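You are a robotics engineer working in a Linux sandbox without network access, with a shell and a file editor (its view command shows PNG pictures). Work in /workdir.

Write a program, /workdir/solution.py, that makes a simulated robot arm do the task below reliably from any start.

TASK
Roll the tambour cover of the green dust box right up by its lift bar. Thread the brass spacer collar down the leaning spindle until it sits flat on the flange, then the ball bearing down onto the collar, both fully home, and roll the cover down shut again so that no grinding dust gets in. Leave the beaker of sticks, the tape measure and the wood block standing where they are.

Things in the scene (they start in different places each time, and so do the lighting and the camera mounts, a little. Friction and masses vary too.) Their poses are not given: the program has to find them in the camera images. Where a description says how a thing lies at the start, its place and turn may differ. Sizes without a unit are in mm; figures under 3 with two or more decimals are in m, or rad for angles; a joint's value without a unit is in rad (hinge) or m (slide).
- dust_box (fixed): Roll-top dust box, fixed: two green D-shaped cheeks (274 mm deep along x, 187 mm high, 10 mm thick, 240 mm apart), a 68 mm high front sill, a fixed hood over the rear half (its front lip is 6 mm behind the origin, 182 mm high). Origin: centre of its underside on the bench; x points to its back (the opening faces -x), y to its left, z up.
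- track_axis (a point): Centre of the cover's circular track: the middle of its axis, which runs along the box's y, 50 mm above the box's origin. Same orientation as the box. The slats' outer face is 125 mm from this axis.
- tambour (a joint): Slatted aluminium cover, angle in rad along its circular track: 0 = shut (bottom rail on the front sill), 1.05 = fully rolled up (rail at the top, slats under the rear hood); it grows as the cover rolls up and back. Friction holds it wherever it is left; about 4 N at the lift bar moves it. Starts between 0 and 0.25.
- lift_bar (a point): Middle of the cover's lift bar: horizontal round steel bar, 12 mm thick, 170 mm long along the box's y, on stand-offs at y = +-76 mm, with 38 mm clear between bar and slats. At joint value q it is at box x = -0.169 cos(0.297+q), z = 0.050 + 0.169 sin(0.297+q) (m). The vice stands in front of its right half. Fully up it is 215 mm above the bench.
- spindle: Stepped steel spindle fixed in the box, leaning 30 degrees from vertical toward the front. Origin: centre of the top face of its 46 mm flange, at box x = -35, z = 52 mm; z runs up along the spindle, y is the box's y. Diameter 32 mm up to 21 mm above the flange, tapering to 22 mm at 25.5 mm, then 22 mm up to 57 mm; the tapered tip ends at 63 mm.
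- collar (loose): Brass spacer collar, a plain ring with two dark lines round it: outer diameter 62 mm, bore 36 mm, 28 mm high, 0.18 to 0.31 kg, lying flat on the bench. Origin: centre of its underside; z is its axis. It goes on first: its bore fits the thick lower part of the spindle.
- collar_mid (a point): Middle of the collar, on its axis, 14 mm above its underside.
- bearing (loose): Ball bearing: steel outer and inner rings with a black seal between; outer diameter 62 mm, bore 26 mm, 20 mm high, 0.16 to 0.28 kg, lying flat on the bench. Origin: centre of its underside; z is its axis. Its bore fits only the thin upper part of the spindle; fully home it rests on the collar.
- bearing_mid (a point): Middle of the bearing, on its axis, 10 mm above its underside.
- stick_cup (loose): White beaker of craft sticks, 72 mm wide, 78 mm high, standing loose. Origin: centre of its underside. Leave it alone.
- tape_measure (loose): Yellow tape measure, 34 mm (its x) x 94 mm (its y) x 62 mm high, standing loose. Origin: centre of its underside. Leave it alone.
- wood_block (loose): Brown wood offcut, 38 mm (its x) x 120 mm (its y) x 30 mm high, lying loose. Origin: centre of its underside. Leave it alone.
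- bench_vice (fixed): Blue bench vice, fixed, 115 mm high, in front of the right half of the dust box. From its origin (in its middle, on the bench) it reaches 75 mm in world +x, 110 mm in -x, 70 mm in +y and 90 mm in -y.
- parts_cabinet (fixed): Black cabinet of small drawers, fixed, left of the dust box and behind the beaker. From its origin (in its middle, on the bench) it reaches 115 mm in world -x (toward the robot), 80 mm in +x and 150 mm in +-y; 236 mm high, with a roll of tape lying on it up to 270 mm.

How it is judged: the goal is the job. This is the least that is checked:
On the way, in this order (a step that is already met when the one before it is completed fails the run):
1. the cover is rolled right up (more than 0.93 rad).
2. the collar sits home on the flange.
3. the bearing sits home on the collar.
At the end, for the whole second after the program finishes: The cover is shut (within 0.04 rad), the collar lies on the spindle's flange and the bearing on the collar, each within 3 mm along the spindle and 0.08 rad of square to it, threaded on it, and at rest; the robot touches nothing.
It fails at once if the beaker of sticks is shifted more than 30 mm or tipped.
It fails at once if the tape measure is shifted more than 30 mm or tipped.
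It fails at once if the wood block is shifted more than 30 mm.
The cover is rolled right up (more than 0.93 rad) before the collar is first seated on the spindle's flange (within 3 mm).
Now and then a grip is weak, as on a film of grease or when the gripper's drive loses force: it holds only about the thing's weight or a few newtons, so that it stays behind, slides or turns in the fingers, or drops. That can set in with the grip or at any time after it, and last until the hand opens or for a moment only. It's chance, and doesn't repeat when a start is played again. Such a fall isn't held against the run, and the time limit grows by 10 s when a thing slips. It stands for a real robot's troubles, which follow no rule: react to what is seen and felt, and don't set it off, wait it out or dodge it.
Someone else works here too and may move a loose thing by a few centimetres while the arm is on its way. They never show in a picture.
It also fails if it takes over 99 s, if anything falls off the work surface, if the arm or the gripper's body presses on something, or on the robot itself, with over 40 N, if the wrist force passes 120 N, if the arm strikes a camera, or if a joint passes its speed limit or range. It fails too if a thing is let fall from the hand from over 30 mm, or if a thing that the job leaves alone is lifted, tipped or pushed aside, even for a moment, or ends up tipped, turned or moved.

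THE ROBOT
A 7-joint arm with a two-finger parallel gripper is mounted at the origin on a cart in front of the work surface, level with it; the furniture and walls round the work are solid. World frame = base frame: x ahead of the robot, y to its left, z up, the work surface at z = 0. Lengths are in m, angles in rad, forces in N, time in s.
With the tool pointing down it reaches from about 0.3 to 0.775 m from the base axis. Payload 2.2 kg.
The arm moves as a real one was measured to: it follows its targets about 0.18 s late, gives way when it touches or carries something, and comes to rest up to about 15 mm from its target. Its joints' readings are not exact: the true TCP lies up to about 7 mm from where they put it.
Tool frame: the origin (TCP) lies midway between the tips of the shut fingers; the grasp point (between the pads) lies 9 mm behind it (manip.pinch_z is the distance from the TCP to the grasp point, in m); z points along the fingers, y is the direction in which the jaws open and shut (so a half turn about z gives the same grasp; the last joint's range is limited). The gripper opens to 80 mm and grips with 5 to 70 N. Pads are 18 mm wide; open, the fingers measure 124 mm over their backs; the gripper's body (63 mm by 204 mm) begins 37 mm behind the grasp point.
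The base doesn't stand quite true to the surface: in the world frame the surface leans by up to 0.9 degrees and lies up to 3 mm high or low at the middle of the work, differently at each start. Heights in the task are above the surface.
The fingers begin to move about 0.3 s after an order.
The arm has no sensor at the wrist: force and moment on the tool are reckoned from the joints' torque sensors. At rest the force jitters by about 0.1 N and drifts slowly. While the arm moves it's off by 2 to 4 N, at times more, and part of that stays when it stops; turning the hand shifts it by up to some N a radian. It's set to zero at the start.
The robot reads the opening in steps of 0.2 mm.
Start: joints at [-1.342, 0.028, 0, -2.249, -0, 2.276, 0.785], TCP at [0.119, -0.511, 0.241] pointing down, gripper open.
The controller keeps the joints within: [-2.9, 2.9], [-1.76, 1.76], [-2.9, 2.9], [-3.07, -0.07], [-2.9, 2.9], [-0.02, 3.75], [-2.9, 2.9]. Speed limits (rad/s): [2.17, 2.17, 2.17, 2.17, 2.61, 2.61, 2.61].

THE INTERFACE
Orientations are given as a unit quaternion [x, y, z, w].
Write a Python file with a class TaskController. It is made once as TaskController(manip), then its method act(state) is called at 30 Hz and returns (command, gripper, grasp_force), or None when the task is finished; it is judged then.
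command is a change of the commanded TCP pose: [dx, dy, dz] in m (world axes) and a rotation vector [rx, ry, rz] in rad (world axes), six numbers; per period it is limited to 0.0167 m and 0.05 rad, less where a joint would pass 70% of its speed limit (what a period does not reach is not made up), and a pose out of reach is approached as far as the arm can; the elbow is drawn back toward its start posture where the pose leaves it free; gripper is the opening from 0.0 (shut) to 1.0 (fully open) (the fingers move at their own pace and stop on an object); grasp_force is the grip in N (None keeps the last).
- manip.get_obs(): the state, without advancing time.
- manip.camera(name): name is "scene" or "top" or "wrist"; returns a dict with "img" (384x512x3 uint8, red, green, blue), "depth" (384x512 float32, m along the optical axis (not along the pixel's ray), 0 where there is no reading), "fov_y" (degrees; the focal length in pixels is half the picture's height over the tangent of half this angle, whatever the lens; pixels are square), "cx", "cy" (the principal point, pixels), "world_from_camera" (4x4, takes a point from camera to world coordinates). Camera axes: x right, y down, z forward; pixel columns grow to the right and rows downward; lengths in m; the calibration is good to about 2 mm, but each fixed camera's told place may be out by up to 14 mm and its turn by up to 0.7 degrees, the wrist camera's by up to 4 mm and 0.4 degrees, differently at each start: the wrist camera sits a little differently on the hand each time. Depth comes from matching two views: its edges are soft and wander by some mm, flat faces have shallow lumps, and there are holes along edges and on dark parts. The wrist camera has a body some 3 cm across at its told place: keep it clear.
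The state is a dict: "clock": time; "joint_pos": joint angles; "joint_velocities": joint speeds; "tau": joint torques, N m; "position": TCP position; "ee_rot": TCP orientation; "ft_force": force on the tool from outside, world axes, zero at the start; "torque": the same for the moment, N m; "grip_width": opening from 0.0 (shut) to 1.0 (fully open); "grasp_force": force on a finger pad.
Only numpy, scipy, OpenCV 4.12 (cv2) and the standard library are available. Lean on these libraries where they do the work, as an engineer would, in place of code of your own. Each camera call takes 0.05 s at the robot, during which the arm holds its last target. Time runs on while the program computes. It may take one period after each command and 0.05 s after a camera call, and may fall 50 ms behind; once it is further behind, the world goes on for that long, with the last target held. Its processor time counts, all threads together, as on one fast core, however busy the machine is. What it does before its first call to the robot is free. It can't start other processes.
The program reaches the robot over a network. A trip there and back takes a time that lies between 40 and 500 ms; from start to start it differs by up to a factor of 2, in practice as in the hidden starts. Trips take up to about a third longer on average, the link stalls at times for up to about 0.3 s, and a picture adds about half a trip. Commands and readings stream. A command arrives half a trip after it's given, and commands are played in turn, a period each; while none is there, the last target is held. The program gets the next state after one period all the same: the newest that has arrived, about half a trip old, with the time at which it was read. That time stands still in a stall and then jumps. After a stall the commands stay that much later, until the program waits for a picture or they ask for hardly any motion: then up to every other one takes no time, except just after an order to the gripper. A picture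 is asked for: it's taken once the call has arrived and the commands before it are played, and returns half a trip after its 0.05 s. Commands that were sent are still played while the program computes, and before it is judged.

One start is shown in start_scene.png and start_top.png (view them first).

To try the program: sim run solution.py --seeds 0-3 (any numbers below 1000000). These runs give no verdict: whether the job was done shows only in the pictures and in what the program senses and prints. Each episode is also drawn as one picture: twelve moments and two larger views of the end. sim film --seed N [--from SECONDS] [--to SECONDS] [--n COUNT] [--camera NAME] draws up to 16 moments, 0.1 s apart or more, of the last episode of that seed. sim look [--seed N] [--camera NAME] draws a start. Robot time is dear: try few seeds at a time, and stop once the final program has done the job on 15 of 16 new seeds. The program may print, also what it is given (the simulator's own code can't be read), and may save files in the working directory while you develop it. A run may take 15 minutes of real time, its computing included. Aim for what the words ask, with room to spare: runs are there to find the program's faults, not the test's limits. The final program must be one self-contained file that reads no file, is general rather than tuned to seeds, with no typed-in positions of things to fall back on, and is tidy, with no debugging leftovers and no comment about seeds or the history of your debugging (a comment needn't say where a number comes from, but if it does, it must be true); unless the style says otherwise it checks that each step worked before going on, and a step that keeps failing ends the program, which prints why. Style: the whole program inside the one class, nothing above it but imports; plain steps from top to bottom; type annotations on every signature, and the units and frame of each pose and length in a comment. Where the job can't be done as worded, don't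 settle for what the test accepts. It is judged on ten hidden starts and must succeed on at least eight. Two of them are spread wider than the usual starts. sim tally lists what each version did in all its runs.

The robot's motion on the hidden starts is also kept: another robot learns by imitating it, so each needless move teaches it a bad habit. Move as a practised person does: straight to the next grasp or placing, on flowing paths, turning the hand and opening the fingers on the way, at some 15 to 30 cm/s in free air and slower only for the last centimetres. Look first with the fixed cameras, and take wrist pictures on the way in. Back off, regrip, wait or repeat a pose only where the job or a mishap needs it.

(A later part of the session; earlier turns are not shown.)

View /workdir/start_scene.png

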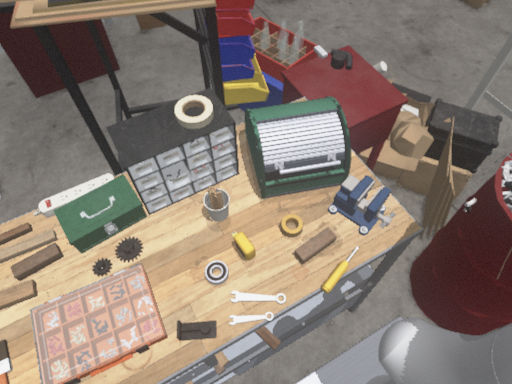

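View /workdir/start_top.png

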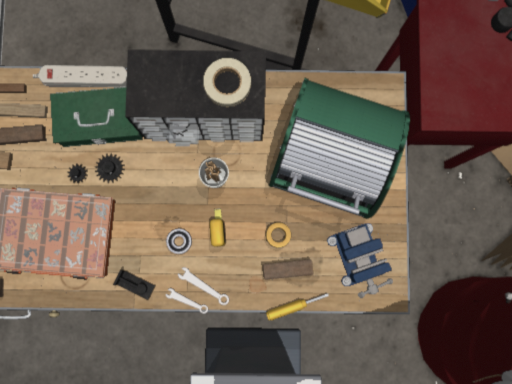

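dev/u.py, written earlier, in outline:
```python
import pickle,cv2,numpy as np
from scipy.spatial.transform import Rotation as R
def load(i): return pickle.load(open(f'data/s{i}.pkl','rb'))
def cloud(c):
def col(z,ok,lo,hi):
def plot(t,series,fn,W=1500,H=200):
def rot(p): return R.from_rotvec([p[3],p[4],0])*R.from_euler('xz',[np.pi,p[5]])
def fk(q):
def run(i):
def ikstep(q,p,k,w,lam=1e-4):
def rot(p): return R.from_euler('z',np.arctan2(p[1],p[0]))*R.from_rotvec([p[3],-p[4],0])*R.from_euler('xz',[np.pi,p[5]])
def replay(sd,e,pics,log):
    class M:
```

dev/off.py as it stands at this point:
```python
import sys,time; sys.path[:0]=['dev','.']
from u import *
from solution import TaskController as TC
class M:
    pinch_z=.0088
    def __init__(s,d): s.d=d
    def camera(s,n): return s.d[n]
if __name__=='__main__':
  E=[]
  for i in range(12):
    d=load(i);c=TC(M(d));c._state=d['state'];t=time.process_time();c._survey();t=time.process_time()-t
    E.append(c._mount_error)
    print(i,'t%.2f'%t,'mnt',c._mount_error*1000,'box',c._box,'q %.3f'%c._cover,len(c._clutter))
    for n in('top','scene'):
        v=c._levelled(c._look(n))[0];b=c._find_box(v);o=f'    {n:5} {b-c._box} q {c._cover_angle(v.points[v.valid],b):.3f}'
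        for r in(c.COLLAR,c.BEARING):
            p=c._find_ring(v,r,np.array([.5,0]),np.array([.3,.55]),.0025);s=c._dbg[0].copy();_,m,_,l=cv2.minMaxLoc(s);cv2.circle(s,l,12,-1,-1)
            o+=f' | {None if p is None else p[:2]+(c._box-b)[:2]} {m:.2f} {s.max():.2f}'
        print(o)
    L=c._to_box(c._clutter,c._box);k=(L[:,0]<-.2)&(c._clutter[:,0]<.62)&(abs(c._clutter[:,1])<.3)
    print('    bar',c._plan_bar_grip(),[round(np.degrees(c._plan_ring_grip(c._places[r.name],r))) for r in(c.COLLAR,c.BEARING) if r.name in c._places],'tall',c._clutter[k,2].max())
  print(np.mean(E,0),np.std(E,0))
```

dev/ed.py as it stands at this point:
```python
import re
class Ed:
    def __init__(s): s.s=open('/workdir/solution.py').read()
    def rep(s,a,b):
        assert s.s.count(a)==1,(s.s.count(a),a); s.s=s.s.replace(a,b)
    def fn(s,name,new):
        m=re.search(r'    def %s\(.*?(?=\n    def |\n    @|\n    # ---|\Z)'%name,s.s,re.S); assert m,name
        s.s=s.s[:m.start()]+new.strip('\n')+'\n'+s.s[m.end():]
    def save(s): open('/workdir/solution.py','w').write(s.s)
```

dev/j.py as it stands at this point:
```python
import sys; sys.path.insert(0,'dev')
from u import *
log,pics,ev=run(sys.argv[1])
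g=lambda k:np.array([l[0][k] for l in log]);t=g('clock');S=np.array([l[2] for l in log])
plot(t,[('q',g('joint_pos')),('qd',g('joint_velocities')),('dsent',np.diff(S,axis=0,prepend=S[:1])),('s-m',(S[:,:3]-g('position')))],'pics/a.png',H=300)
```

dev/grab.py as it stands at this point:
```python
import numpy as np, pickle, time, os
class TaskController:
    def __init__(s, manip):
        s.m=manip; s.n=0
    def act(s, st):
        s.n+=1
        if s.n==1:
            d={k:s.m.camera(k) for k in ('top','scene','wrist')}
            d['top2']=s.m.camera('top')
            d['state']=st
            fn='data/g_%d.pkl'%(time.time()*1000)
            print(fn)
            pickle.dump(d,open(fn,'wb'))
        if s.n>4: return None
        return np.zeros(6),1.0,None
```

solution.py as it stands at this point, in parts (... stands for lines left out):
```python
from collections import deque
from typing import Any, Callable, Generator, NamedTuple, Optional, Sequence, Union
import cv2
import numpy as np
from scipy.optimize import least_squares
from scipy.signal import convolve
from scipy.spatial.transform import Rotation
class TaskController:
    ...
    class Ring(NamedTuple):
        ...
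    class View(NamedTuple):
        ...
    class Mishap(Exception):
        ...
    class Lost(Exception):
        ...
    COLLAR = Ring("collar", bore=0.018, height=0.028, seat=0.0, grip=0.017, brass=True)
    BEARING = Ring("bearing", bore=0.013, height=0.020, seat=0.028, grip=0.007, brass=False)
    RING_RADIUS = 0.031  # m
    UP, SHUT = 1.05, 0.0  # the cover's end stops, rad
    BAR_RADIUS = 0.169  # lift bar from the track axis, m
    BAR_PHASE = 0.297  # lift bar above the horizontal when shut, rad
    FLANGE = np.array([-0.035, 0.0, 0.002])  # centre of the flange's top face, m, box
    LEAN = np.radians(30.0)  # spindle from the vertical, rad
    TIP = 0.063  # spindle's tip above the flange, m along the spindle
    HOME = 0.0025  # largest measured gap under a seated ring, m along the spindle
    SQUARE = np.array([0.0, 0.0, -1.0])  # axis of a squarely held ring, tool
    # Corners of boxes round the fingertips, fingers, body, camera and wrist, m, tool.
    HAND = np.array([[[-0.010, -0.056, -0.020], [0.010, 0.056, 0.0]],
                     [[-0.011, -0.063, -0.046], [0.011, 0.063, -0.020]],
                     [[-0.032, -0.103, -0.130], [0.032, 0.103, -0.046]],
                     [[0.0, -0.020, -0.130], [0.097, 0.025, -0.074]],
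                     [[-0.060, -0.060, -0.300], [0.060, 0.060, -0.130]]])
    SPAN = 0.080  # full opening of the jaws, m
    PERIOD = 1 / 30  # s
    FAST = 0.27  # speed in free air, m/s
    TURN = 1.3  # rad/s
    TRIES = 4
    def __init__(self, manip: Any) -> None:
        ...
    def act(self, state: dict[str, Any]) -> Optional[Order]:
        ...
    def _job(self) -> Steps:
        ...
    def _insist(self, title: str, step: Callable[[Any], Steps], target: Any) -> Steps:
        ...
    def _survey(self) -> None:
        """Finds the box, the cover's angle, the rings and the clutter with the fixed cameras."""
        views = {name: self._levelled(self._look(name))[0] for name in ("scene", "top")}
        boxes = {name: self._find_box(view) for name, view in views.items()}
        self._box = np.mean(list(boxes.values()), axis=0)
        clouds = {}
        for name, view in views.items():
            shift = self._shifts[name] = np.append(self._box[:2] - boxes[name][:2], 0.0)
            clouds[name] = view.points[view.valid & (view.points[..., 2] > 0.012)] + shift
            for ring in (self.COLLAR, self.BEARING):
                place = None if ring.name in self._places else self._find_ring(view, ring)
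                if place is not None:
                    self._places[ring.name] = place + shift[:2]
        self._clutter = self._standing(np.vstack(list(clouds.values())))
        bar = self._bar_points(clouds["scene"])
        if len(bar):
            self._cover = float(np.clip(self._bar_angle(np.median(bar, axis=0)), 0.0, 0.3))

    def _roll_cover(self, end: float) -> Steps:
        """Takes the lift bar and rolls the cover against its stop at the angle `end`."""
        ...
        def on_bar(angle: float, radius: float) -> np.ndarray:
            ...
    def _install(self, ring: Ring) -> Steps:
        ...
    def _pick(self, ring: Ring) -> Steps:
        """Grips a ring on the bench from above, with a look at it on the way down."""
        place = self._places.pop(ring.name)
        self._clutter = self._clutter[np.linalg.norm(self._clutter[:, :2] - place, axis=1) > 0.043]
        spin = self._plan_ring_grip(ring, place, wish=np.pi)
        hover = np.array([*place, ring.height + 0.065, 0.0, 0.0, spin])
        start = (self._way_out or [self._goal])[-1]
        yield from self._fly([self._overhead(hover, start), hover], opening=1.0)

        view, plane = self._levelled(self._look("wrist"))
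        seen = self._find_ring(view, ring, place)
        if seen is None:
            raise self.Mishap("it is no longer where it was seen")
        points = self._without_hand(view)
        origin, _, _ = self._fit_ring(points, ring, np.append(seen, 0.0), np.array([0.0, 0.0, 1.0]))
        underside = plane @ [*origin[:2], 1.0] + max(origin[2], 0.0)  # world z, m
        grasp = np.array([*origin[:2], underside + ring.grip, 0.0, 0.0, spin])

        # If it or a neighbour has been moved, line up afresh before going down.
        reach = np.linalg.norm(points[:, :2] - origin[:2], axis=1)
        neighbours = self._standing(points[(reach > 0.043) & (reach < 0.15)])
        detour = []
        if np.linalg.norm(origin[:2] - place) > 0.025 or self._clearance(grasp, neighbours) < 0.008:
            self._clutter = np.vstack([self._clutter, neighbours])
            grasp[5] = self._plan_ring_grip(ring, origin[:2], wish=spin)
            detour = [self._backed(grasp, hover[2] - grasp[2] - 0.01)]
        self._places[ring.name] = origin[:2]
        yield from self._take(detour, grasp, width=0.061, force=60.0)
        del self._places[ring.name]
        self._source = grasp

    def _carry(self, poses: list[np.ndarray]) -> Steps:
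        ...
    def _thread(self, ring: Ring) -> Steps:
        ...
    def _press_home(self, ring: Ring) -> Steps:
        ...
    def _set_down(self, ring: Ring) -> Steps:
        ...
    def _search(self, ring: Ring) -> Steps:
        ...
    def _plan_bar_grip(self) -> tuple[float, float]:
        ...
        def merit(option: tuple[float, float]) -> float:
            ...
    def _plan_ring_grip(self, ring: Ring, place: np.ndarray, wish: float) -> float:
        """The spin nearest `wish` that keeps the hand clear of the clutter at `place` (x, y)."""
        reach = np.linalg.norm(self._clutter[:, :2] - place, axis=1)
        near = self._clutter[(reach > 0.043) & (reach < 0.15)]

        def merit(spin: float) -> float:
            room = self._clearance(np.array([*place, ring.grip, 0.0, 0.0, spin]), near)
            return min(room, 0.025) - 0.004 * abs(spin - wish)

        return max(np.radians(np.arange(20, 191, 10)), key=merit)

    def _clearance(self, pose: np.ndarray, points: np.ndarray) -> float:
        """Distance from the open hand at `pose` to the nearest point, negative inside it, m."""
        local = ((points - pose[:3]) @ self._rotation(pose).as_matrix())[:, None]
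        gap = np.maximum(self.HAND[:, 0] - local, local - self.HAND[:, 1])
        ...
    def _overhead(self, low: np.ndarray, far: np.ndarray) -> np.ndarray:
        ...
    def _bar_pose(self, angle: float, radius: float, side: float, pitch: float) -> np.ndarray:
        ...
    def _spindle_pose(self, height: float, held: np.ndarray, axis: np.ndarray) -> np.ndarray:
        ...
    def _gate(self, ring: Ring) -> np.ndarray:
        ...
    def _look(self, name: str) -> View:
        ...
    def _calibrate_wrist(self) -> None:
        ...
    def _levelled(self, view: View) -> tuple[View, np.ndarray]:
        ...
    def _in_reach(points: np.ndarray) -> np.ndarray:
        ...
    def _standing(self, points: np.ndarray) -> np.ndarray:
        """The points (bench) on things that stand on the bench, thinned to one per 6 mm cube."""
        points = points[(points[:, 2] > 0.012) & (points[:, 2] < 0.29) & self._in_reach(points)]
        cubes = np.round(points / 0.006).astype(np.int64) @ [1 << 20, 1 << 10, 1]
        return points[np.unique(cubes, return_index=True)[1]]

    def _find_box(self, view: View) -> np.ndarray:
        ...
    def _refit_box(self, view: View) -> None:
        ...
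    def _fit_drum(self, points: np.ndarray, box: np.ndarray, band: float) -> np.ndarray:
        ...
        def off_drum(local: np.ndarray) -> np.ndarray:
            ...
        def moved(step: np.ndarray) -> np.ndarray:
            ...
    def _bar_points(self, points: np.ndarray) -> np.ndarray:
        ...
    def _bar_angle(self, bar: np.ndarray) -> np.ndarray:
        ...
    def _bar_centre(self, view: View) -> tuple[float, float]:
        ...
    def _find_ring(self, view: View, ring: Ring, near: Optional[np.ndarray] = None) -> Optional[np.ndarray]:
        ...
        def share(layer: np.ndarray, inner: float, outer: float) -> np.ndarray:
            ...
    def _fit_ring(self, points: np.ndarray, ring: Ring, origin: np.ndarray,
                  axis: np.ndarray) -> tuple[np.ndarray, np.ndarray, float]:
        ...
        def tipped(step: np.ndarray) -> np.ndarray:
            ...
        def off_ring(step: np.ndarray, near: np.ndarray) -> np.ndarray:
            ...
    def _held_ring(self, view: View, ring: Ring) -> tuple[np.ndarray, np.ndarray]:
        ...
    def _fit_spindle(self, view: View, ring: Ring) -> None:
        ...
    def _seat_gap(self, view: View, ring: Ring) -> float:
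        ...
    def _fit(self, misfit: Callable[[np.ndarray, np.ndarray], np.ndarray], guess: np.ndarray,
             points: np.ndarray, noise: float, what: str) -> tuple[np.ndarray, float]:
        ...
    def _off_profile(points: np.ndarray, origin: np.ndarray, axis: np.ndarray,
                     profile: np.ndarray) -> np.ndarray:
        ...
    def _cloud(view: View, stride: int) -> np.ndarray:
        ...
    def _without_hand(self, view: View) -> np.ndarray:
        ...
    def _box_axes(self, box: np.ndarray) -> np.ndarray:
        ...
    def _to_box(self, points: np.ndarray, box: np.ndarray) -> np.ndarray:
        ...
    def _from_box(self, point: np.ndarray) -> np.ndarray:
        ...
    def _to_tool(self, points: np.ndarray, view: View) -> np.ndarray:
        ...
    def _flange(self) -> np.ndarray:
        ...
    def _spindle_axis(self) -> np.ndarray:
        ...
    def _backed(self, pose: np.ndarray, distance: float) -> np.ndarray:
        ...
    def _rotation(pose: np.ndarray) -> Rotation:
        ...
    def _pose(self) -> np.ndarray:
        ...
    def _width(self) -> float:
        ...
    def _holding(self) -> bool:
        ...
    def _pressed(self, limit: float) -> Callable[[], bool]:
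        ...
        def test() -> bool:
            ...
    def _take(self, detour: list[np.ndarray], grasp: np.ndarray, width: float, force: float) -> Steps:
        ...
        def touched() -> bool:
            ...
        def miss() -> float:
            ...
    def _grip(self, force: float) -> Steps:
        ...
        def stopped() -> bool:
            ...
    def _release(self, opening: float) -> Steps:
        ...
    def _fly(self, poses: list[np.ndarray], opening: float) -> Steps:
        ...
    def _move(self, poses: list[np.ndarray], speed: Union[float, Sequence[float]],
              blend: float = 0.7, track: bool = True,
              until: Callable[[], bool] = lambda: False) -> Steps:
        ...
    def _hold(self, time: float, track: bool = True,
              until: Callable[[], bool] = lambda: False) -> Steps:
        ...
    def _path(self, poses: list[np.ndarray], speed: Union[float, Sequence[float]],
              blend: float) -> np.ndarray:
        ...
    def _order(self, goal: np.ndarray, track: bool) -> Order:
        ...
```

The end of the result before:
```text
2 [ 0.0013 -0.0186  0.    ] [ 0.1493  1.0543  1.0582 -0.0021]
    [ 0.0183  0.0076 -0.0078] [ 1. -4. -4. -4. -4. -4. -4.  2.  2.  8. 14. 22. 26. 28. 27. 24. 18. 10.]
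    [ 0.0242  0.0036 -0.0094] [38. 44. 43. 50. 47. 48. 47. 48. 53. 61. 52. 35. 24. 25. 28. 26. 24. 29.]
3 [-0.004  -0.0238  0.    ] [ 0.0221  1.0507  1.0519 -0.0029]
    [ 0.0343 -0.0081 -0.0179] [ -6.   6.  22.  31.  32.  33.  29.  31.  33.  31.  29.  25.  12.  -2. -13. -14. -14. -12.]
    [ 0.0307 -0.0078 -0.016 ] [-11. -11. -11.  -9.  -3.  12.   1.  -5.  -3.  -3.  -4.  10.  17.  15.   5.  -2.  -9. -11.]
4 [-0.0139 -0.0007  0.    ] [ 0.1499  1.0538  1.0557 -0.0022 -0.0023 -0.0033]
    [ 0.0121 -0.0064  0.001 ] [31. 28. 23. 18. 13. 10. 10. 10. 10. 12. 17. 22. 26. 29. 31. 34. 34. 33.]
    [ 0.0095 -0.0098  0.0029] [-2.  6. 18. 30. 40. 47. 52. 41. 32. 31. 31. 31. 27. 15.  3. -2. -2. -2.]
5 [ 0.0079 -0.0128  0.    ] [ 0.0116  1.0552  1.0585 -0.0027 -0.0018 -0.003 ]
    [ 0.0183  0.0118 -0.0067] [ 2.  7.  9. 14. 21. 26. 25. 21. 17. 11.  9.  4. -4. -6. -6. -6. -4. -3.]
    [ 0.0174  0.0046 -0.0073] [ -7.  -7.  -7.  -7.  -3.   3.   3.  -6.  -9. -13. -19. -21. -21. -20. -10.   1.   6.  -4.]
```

```bash
cd /workdir; cat > dev/lay.py <<'E'
import sys; sys.path[:0]=['dev','.']
from u import *
from off import M,TC
rows=[]
for sd,k in [a.split(':') for a in sys.argv[1:]]:
    log,pics,ev=run(sd);d={}
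    for n,t,c in pics[:3]: d[n]=c
    c0=TC(M(d));c0._state=log[0][0];c0._survey();ring=(c0.COLLAR,c0.BEARING)[int(k)]
    e=[e for e in ev if e[1]=='_fit_ring' and ring.name in e[2]][0]
    c,v,shot=replay(sd,e,pics,log);g=np.array(e[2].split('-> ([')[1].split(']')[0].split(),float);v,pl=c._levelled(v);p=c._standing(c._without_hand(v))
    tg=[x for x in ev if x[1]=='_grip' and x[0]>e[0]][0][0];s=[l[0] for l in log if l[0]['clock']>=tg][0];Rm=R.from_quat(s['ee_rot'])
    row=[]
    for P,o in((c0._clutter,c0._places[ring.name]),(p,g[:2])):
        im=np.full((500,500,3),255,np.uint8);px=lambda q:(int(250-q[1]*1500),int(250-q[0]*1500))
        for q in P[np.argsort(P[:,2])]:
            cv2.circle(im,px(q[:2]-o),2,cv2.applyColorMap(np.uint8([[min(255,q[2]/.12*255)]]),cv2.COLORMAP_TURBO)[0,0].tolist(),-1)
        for lo,hi in c.HAND[:4]:
            cv2.polylines(im,[np.array([px(Rm.apply([x,y,hi[2]])[:2]+s['position'][:2]-g[:2]) for x,y in((lo[0],lo[1]),(lo[0],hi[1]),(hi[0],hi[1]),(hi[0],lo[1]))])],True,(0,0,0))
        row.append(im)
    row.append(cv2.resize(shot['img'][...,::-1],(666,500)));rows.append(np.hstack(row))
cv2.imwrite('pics/a.png',np.vstack(rows))
E
python3 dev/lay.py 5:1 3:1
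```

View /workdir/pics/a.png

View /workdir/pics/film_20_5.png

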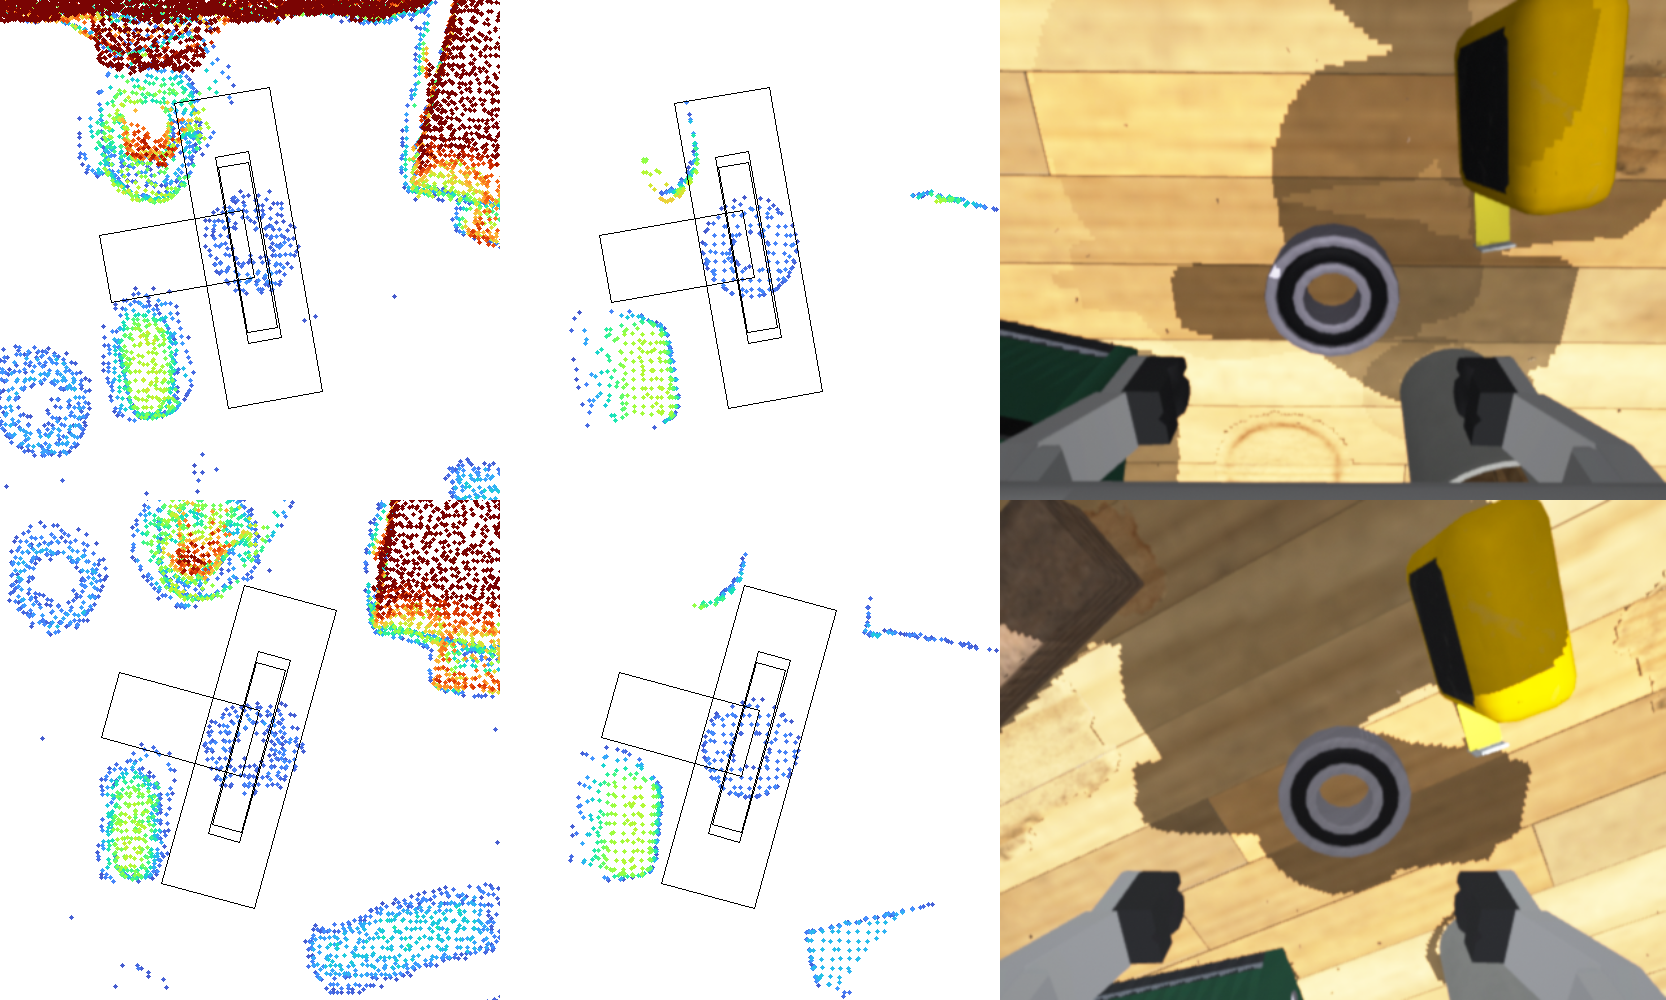

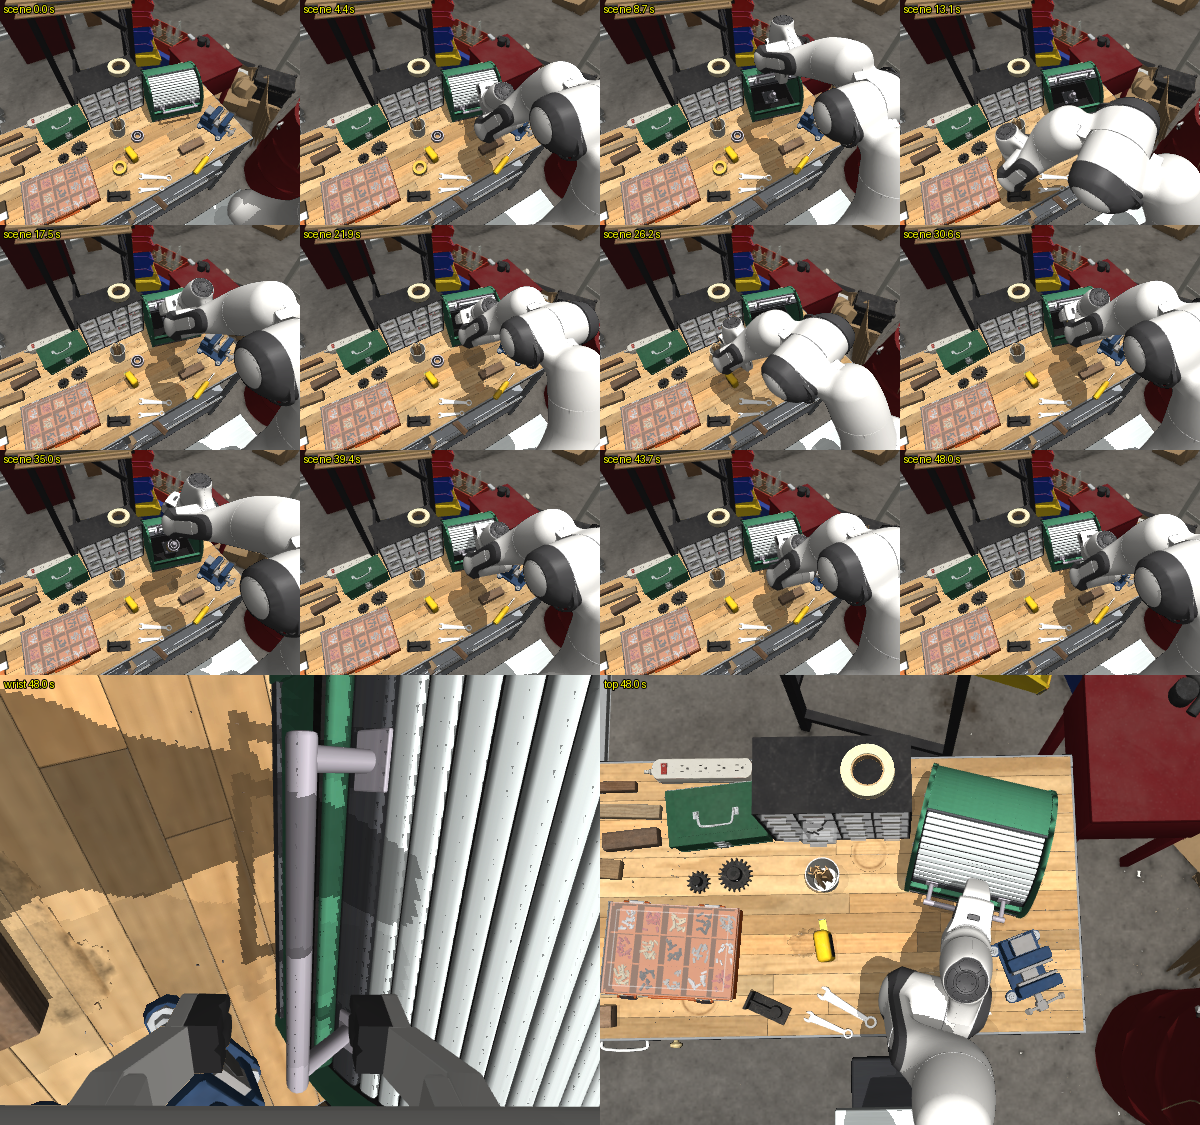

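```bash
cd /workdir; sed -i "/top2/d; s/if s.n>4: return None/if s.n>1: return None/; s/time.time()\*1000/time.time()*1e6/" dev/grab.py; sim run dev/grab.py --seeds 12-31 > log.txt; grep -E "^seed.*ran|data/" log.txt | paste - - | awk '{gsub(":","",$2); print "mv",$NF,"data/s"$2".pkl"}' | sh
cat > dev/e3.py <<'E'
from ed import Ed
e=Ed()
e.fn('_find_ring','''
    def _find_ring(self, view: View, ring: Ring) -> Optional[np.ndarray]:
        """Where a ring lies flat in a levelled view, as (x, y), if it shows."""
        height, hue, saturation = self._from_above(view, ring.height)
        level = np.nan_to_num(np.clip(1.3 - 1.6 * np.abs(height / ring.height - 1), 0, 1), nan=0.4)
        yellow = (saturation > 80) & (hue > 8) & (hue < 45)
        # A face of the right height and colour, with a hole in it and nothing round it.
        face = self._share(level * (yellow == ring.brass), ring.bore + 0.002, 0.029)
        filled = self._share(level, 0.0, ring.bore - 0.004)
        return self._peak(face - 0.5 * filled - self._share(level, 0.036, 0.043), 0.5)

    def _find_beaker(self, view: View) -> Optional[np.ndarray]:
        """Where the beaker stands in a levelled view, as (x, y), if it shows."""
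        height, _, saturation = self._from_above(view, self.BEAKER_HEIGHT)
        # A white circle with sticks standing in it and nothing tall round it.
        white = saturation < 60
        rim = self._share(white, 0.031, 0.036) - self._share(white, 0.038, 0.043)
        sticks = self._share(~((height < 0.035) | (height > 0.135)), 0.0, 0.036)
        return self._peak(rim + sticks - self._share(~(np.abs(height) < 0.035), 0.046, 0.055), 0.8)

    def _from_above(self, view: View, level: float) -> list[np.ndarray]:
        """Height, hue and saturation of a levelled view on the map grid at the height `level`."""
        grid = [[self.CELL, 0, self.CORNER[0]], [0, self.CELL, self.CORNER[1]], [0, 0, level], [0, 0, 1]]
        height = np.where(view.valid, view.points[..., 2], np.nan)
        return [cv2.warpPerspective(layer.astype(np.float32), view.projection @ grid, self.CELLS,
                                    flags=cv2.INTER_NEAREST | cv2.WARP_INVERSE_MAP)
                for layer in (height, view.hsv[..., 0], view.hsv[..., 1])]

    def _share(self, layer: np.ndarray, inner: float, outer: float) -> np.ndarray:
        """The mean of a map between two radii round each of its cells."""
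        span = np.arange(-int(outer / self.CELL), int(outer / self.CELL) + 1) * self.CELL
        radius = np.hypot(*np.meshgrid(span, span))
        band = ((radius >= inner) & (radius <= outer)).astype(np.float32)
        return cv2.filter2D(layer.astype(np.float32), -1, band / band.sum())

    def _peak(self, score: np.ndarray, least: float) -> Optional[np.ndarray]:
        """The world (x, y) of a map's best cell, if it scores more than `least`."""
        _, best, _, cell = cv2.minMaxLoc(score)
        return self.CORNER + self.CELL * np.array(cell) if best > least else None
''')
e.rep("""    # Corners of boxes round""","""    BEAKER_RADIUS, BEAKER_HEIGHT = 0.036, 0.078  # m
    # Grid of the maps in which things are sought: corner (m, world), cell (m), cells in x and y.
    CORNER, CELL, CELLS = np.array([0.25, -0.45]), 0.002, (280, 480)
    # Corners of boxes round""")
e.rep("""[[-0.032, -0.103, -0.130], [0.032, 0.103, -0.046]],""","""[[-0.032, -0.102, -0.130], [0.032, 0.102, -0.046]],""")
e.rep("[[0.0, -0.020, -0.130], [0.097, 0.025, -0.074]]","[[0.0, -0.015, -0.130], [0.099, 0.025, -0.072]]")
e.rep("""        self._clutter = self._standing(np.vstack(list(clouds.values())))
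""","""        self._clutter = self._standing(np.vstack(list(clouds.values())))
        beaker = self._find_beaker(views["top"])
        if beaker is not None:  # Its thin wall hardly shows in the depth pictures.
            turn, height = np.mgrid[0:2 * np.pi:40j, 0.03:self.BEAKER_HEIGHT:5j].reshape(2, -1)
            wall = beaker + self.BEAKER_RADIUS * np.column_stack([np.cos(turn), np.sin(turn)])
            self._clutter = np.vstack([self._clutter, np.c_[wall, height] + self._shifts["top"]])
""")
e.rep("points[(points[:, 2] > 0.012) & (points[:, 2] < 0.29)","points[(points[:, 2] > 0.005) & (points[:, 2] < 0.29)")
e.rep("self._find_ring(view, ring, place)","self._find_ring(view, ring)")
e.rep("np.arange(20, 191, 10)","np.arange(10, 191, 5)")
e.save()
E
cd dev; python3 e3.py; cd ..
cat > dev/off2.py <<'E'
import sys,time; sys.path[:0]=['dev','.']
from u import *
from off import M,TC
pk=TC._peak;S=[]
def peak(s,score,l):
    z=score.copy();_,m,_,p=cv2.minMaxLoc(z);cv2.circle(z,p,20,-1,-1);S.append('%.2f/%.2f'%(m,z.max()));return pk(s,score,l)
TC._peak=peak;ims=[]
for i in range(32):
    S.clear();d=load(i);c=TC(M(d));c._state=d['state'];t=time.process_time();c._survey();t=time.process_time()-t;o=' '.join(S)
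    v=c._levelled(c._look('top'))[0];b=c._find_beaker(v);v2=c._levelled(c._look('scene'))[0]
    dif=np.round((c._find_ring(v,c.BEARING)+c._shifts['top'][:2]-c._places['bearing'])*1000)
    a=np.linspace(0,6.28,16);P=np.c_[b[0]+.036*np.cos(a),b[1]+.036*np.sin(a),a*0+.078,a*0+1]@v.projection.T;P=P[:,:2]/P[:,2:];m=P.mean(0).astype(int)
    im=cv2.resize(d['top']['img'][m[1]-24:m[1]+24,m[0]-24:m[0]+24,::-1],None,fx=4,fy=4)
    for p in P: cv2.circle(im,tuple(((p-m+24.5)*4).astype(int).tolist()),1,(0,0,255),-1)
    ims.append(im);r=[]
    for g in(c.COLLAR,c.BEARING):
        p=c._places[g.name];c._clutter=c._clutter[np.linalg.norm(c._clutter[:,:2]-p,axis=1)>.043];s=c._plan_ring_grip(g,p,np.pi);r.append('%3d:%3d'%(round(np.degrees(s)),1000*c._clearance(np.r_[p,g.grip,0,0,s],c._clutter)))
    x,y,z=c._to_box(c._clutter,c._box).T;bg=c._plan_bar_grip();out=c._clutter[(np.hypot(x,z)>.19)&(x<-.15)]
    print('%2d %.2f'%(i,t),o,dif,*r,bg,'%d'%(1000*c._clearance(c._bar_pose(0,.169,*bg),out)),'sp %d'%(1000*c._clearance(c._spindle_pose(0,np.array([0,0,.018]),c.SQUARE),out)),'skew %.2f'%(c._box[3]-np.arctan2(c._box[1],c._box[0])))
cv2.imwrite('pics/a.png',np.vstack([np.hstack(ims[i:i+8]) for i in range(0,32,8)]))
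E
python3 dev/off2.py
```

View /workdir/pics/a.png

```text
 0 0.17 0.85/0.32 0.89/0.29 1.66/0.71 [-0.  1.] 145: 27 160: 26 (-0.02, 0.35) 36 sp 50 skew -0.07
 1 0.15 0.94/0.28 0.89/0.31 1.63/0.75 [4. 3.] 180: 25  90: 25 (0.0, 0.45) 46 sp 70 skew 0.10
 2 0.15 0.88/0.24 0.86/0.27 1.63/0.66 [6. 3.] 130:  8 115: 26 (0.0, 0.45) 52 sp 58 skew -0.04
 3 0.12 0.91/0.22 0.89/0.28 1.71/0.67 [0. 6.] 130:  1 145: 16 (0.02, 0.45) 49 sp 52 skew 0.08
 4 0.13 0.87/0.28 0.87/0.25 1.69/0.70 [4. 5.] 190: 13 130: 19 (0.0, 0.45) 62 sp 76 skew -0.06
 5 0.16 0.92/0.28 0.83/0.25 1.63/0.72 [ 6. -0.]  50: 10 175:  5 (0.0, 0.45) 62 sp 77 skew -0.04
 6 0.15 0.90/0.17 0.82/0.29 1.65/0.70 [ 3. -2.] 180: 44 165: 27 (0.0, 0.45) 51 sp 64 skew 0.01
 7 0.16 0.86/0.26 0.87/0.30 1.67/0.73 [-3.  0.] 130: 24  60: 26 (0.0, 0.45) 67 sp 75 skew -0.07
 8 0.16 0.90/0.26 0.86/0.27 1.62/0.74 [-4.  0.] 180: 25 160:  7 (0.0, 0.45) 57 sp 71 skew 0.08
 9 0.16 0.89/0.27 0.86/0.29 1.61/0.71 [ 3. -0.] 135: 21 170: 25 (0.02, 0.35) 35 sp 62 skew 0.10
10 0.17 0.92/0.29 0.87/0.25 1.61/0.76 [-0.  1.] 185: 27  25: 21 (0.0, 0.35) 35 sp 64 skew -0.02
11 0.16 0.82/0.27 0.78/0.26 1.59/0.62 [ 4. -1.] 190: -9 180: 25 (0.0, 0.45) 54 sp 67 skew -0.05
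12 0.17 0.93/0.25 0.82/0.27 1.70/0.75 [ 4. -4.] 190:  5 190: -2 (0.0, 0.45) 61 sp 70 skew -0.08
13 0.17 0.89/0.22 0.78/0.28 1.66/0.72 [3. 6.]  85:  5 150: 19 (0.0, 0.45) 68 sp 82 skew -0.06
14 0.16 0.87/0.29 0.86/0.25 1.62/0.78 [-1. -2.] 130: -1  40: 11 (0.02, 0.45) 44 sp 65 skew 0.11
15 0.16 0.90/0.21 0.79/0.28 1.67/0.74 [-1. -1.]  95: 21 180: 11 (0.0, 0.45) 64 sp 78 skew -0.10
16 0.17 0.86/0.28 0.81/0.27 1.65/0.72 [0. 4.] 165: 18  75: 29 (0.0, 0.45) 55 sp 68 skew 0.00
17 0.16 0.77/0.23 0.87/0.26 1.60/0.73 [6. 2.] 185:  0 135: 15 (0.0, 0.45) 40 sp 62 skew 0.02
18 0.17 0.87/0.25 0.87/0.31 1.63/0.72 [-5. -1.]  90:  8  90: 25 (0.0, 0.45) 60 sp 67 skew -0.09
19 0.17 0.89/0.18 0.86/0.26 1.62/0.75 [6. 6.] 180: 37 100: 23 (0.0, 0.45) 36 sp 68 skew -0.09
20 0.17 0.82/0.27 0.81/0.25 1.64/0.64 [-4.  1.] 180: 37  85: 26 (0.0, 0.45) 46 sp 62 skew 0.06
21 0.17 0.78/0.29 0.83/0.25 1.64/0.73 [5. 0.] 120:  5 130:  3 (0.0, 0.45) 54 sp 70 skew -0.07
22 0.16 0.82/0.29 0.69/0.27 1.65/0.72 [1. 2.] 175:  1 130:-11 (0.02, 0.45) 43 sp 56 skew 0.09
23 0.16 0.82/0.30 0.86/0.29 1.65/0.77 [7. 1.] 170:  0 180: 10 (0.0, 0.45) 71 sp 75 skew -0.06
24 0.16 0.87/0.28 0.94/0.26 1.65/0.68 [3. 1.] 135: 16 180: 28 (0.0, 0.45) 40 sp 54 skew 0.04
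25 0.16 0.84/0.25 0.81/0.24 1.59/0.70 [-3. -5.] 140: 10 135: 23 (0.02, 0.45) 47 sp 51 skew 0.05
26 0.16 0.86/0.25 0.77/0.26 1.57/0.76 [13.  2.] 185: 21 160:  3 (0.02, 0.45) 42 sp 57 skew 0.10
27 0.16 0.85/0.25 0.82/0.24 1.64/0.71 [ 2. -1.] 100: 31 185: -5 (0.0, 0.45) 51 sp 66 skew 0.00
28 0.17 0.89/0.24 0.84/0.26 1.60/0.75 [ 0. -9.] 150: 25 115: 24 (0.0, 0.45) 70 sp 81 skew -0.11
29 0.17 0.90/0.26 0.90/0.27 1.58/0.77 [-1. -3.] 180: 29 185: 25 (0.0, 0.45) 51 sp 61 skew -0.01
30 0.17 0.85/0.19 0.74/0.26 1.62/0.76 [1. 5.] 180:  4 100:  1 (0.0, 0.45) 40 sp 60 skew 0.07
31 0.16 0.86/0.25 0.90/0.31 1.57/0.75 [7. 7.] 150: 26  80: 16 (0.02, 0.45) 52 sp 59 skew 0.05
```

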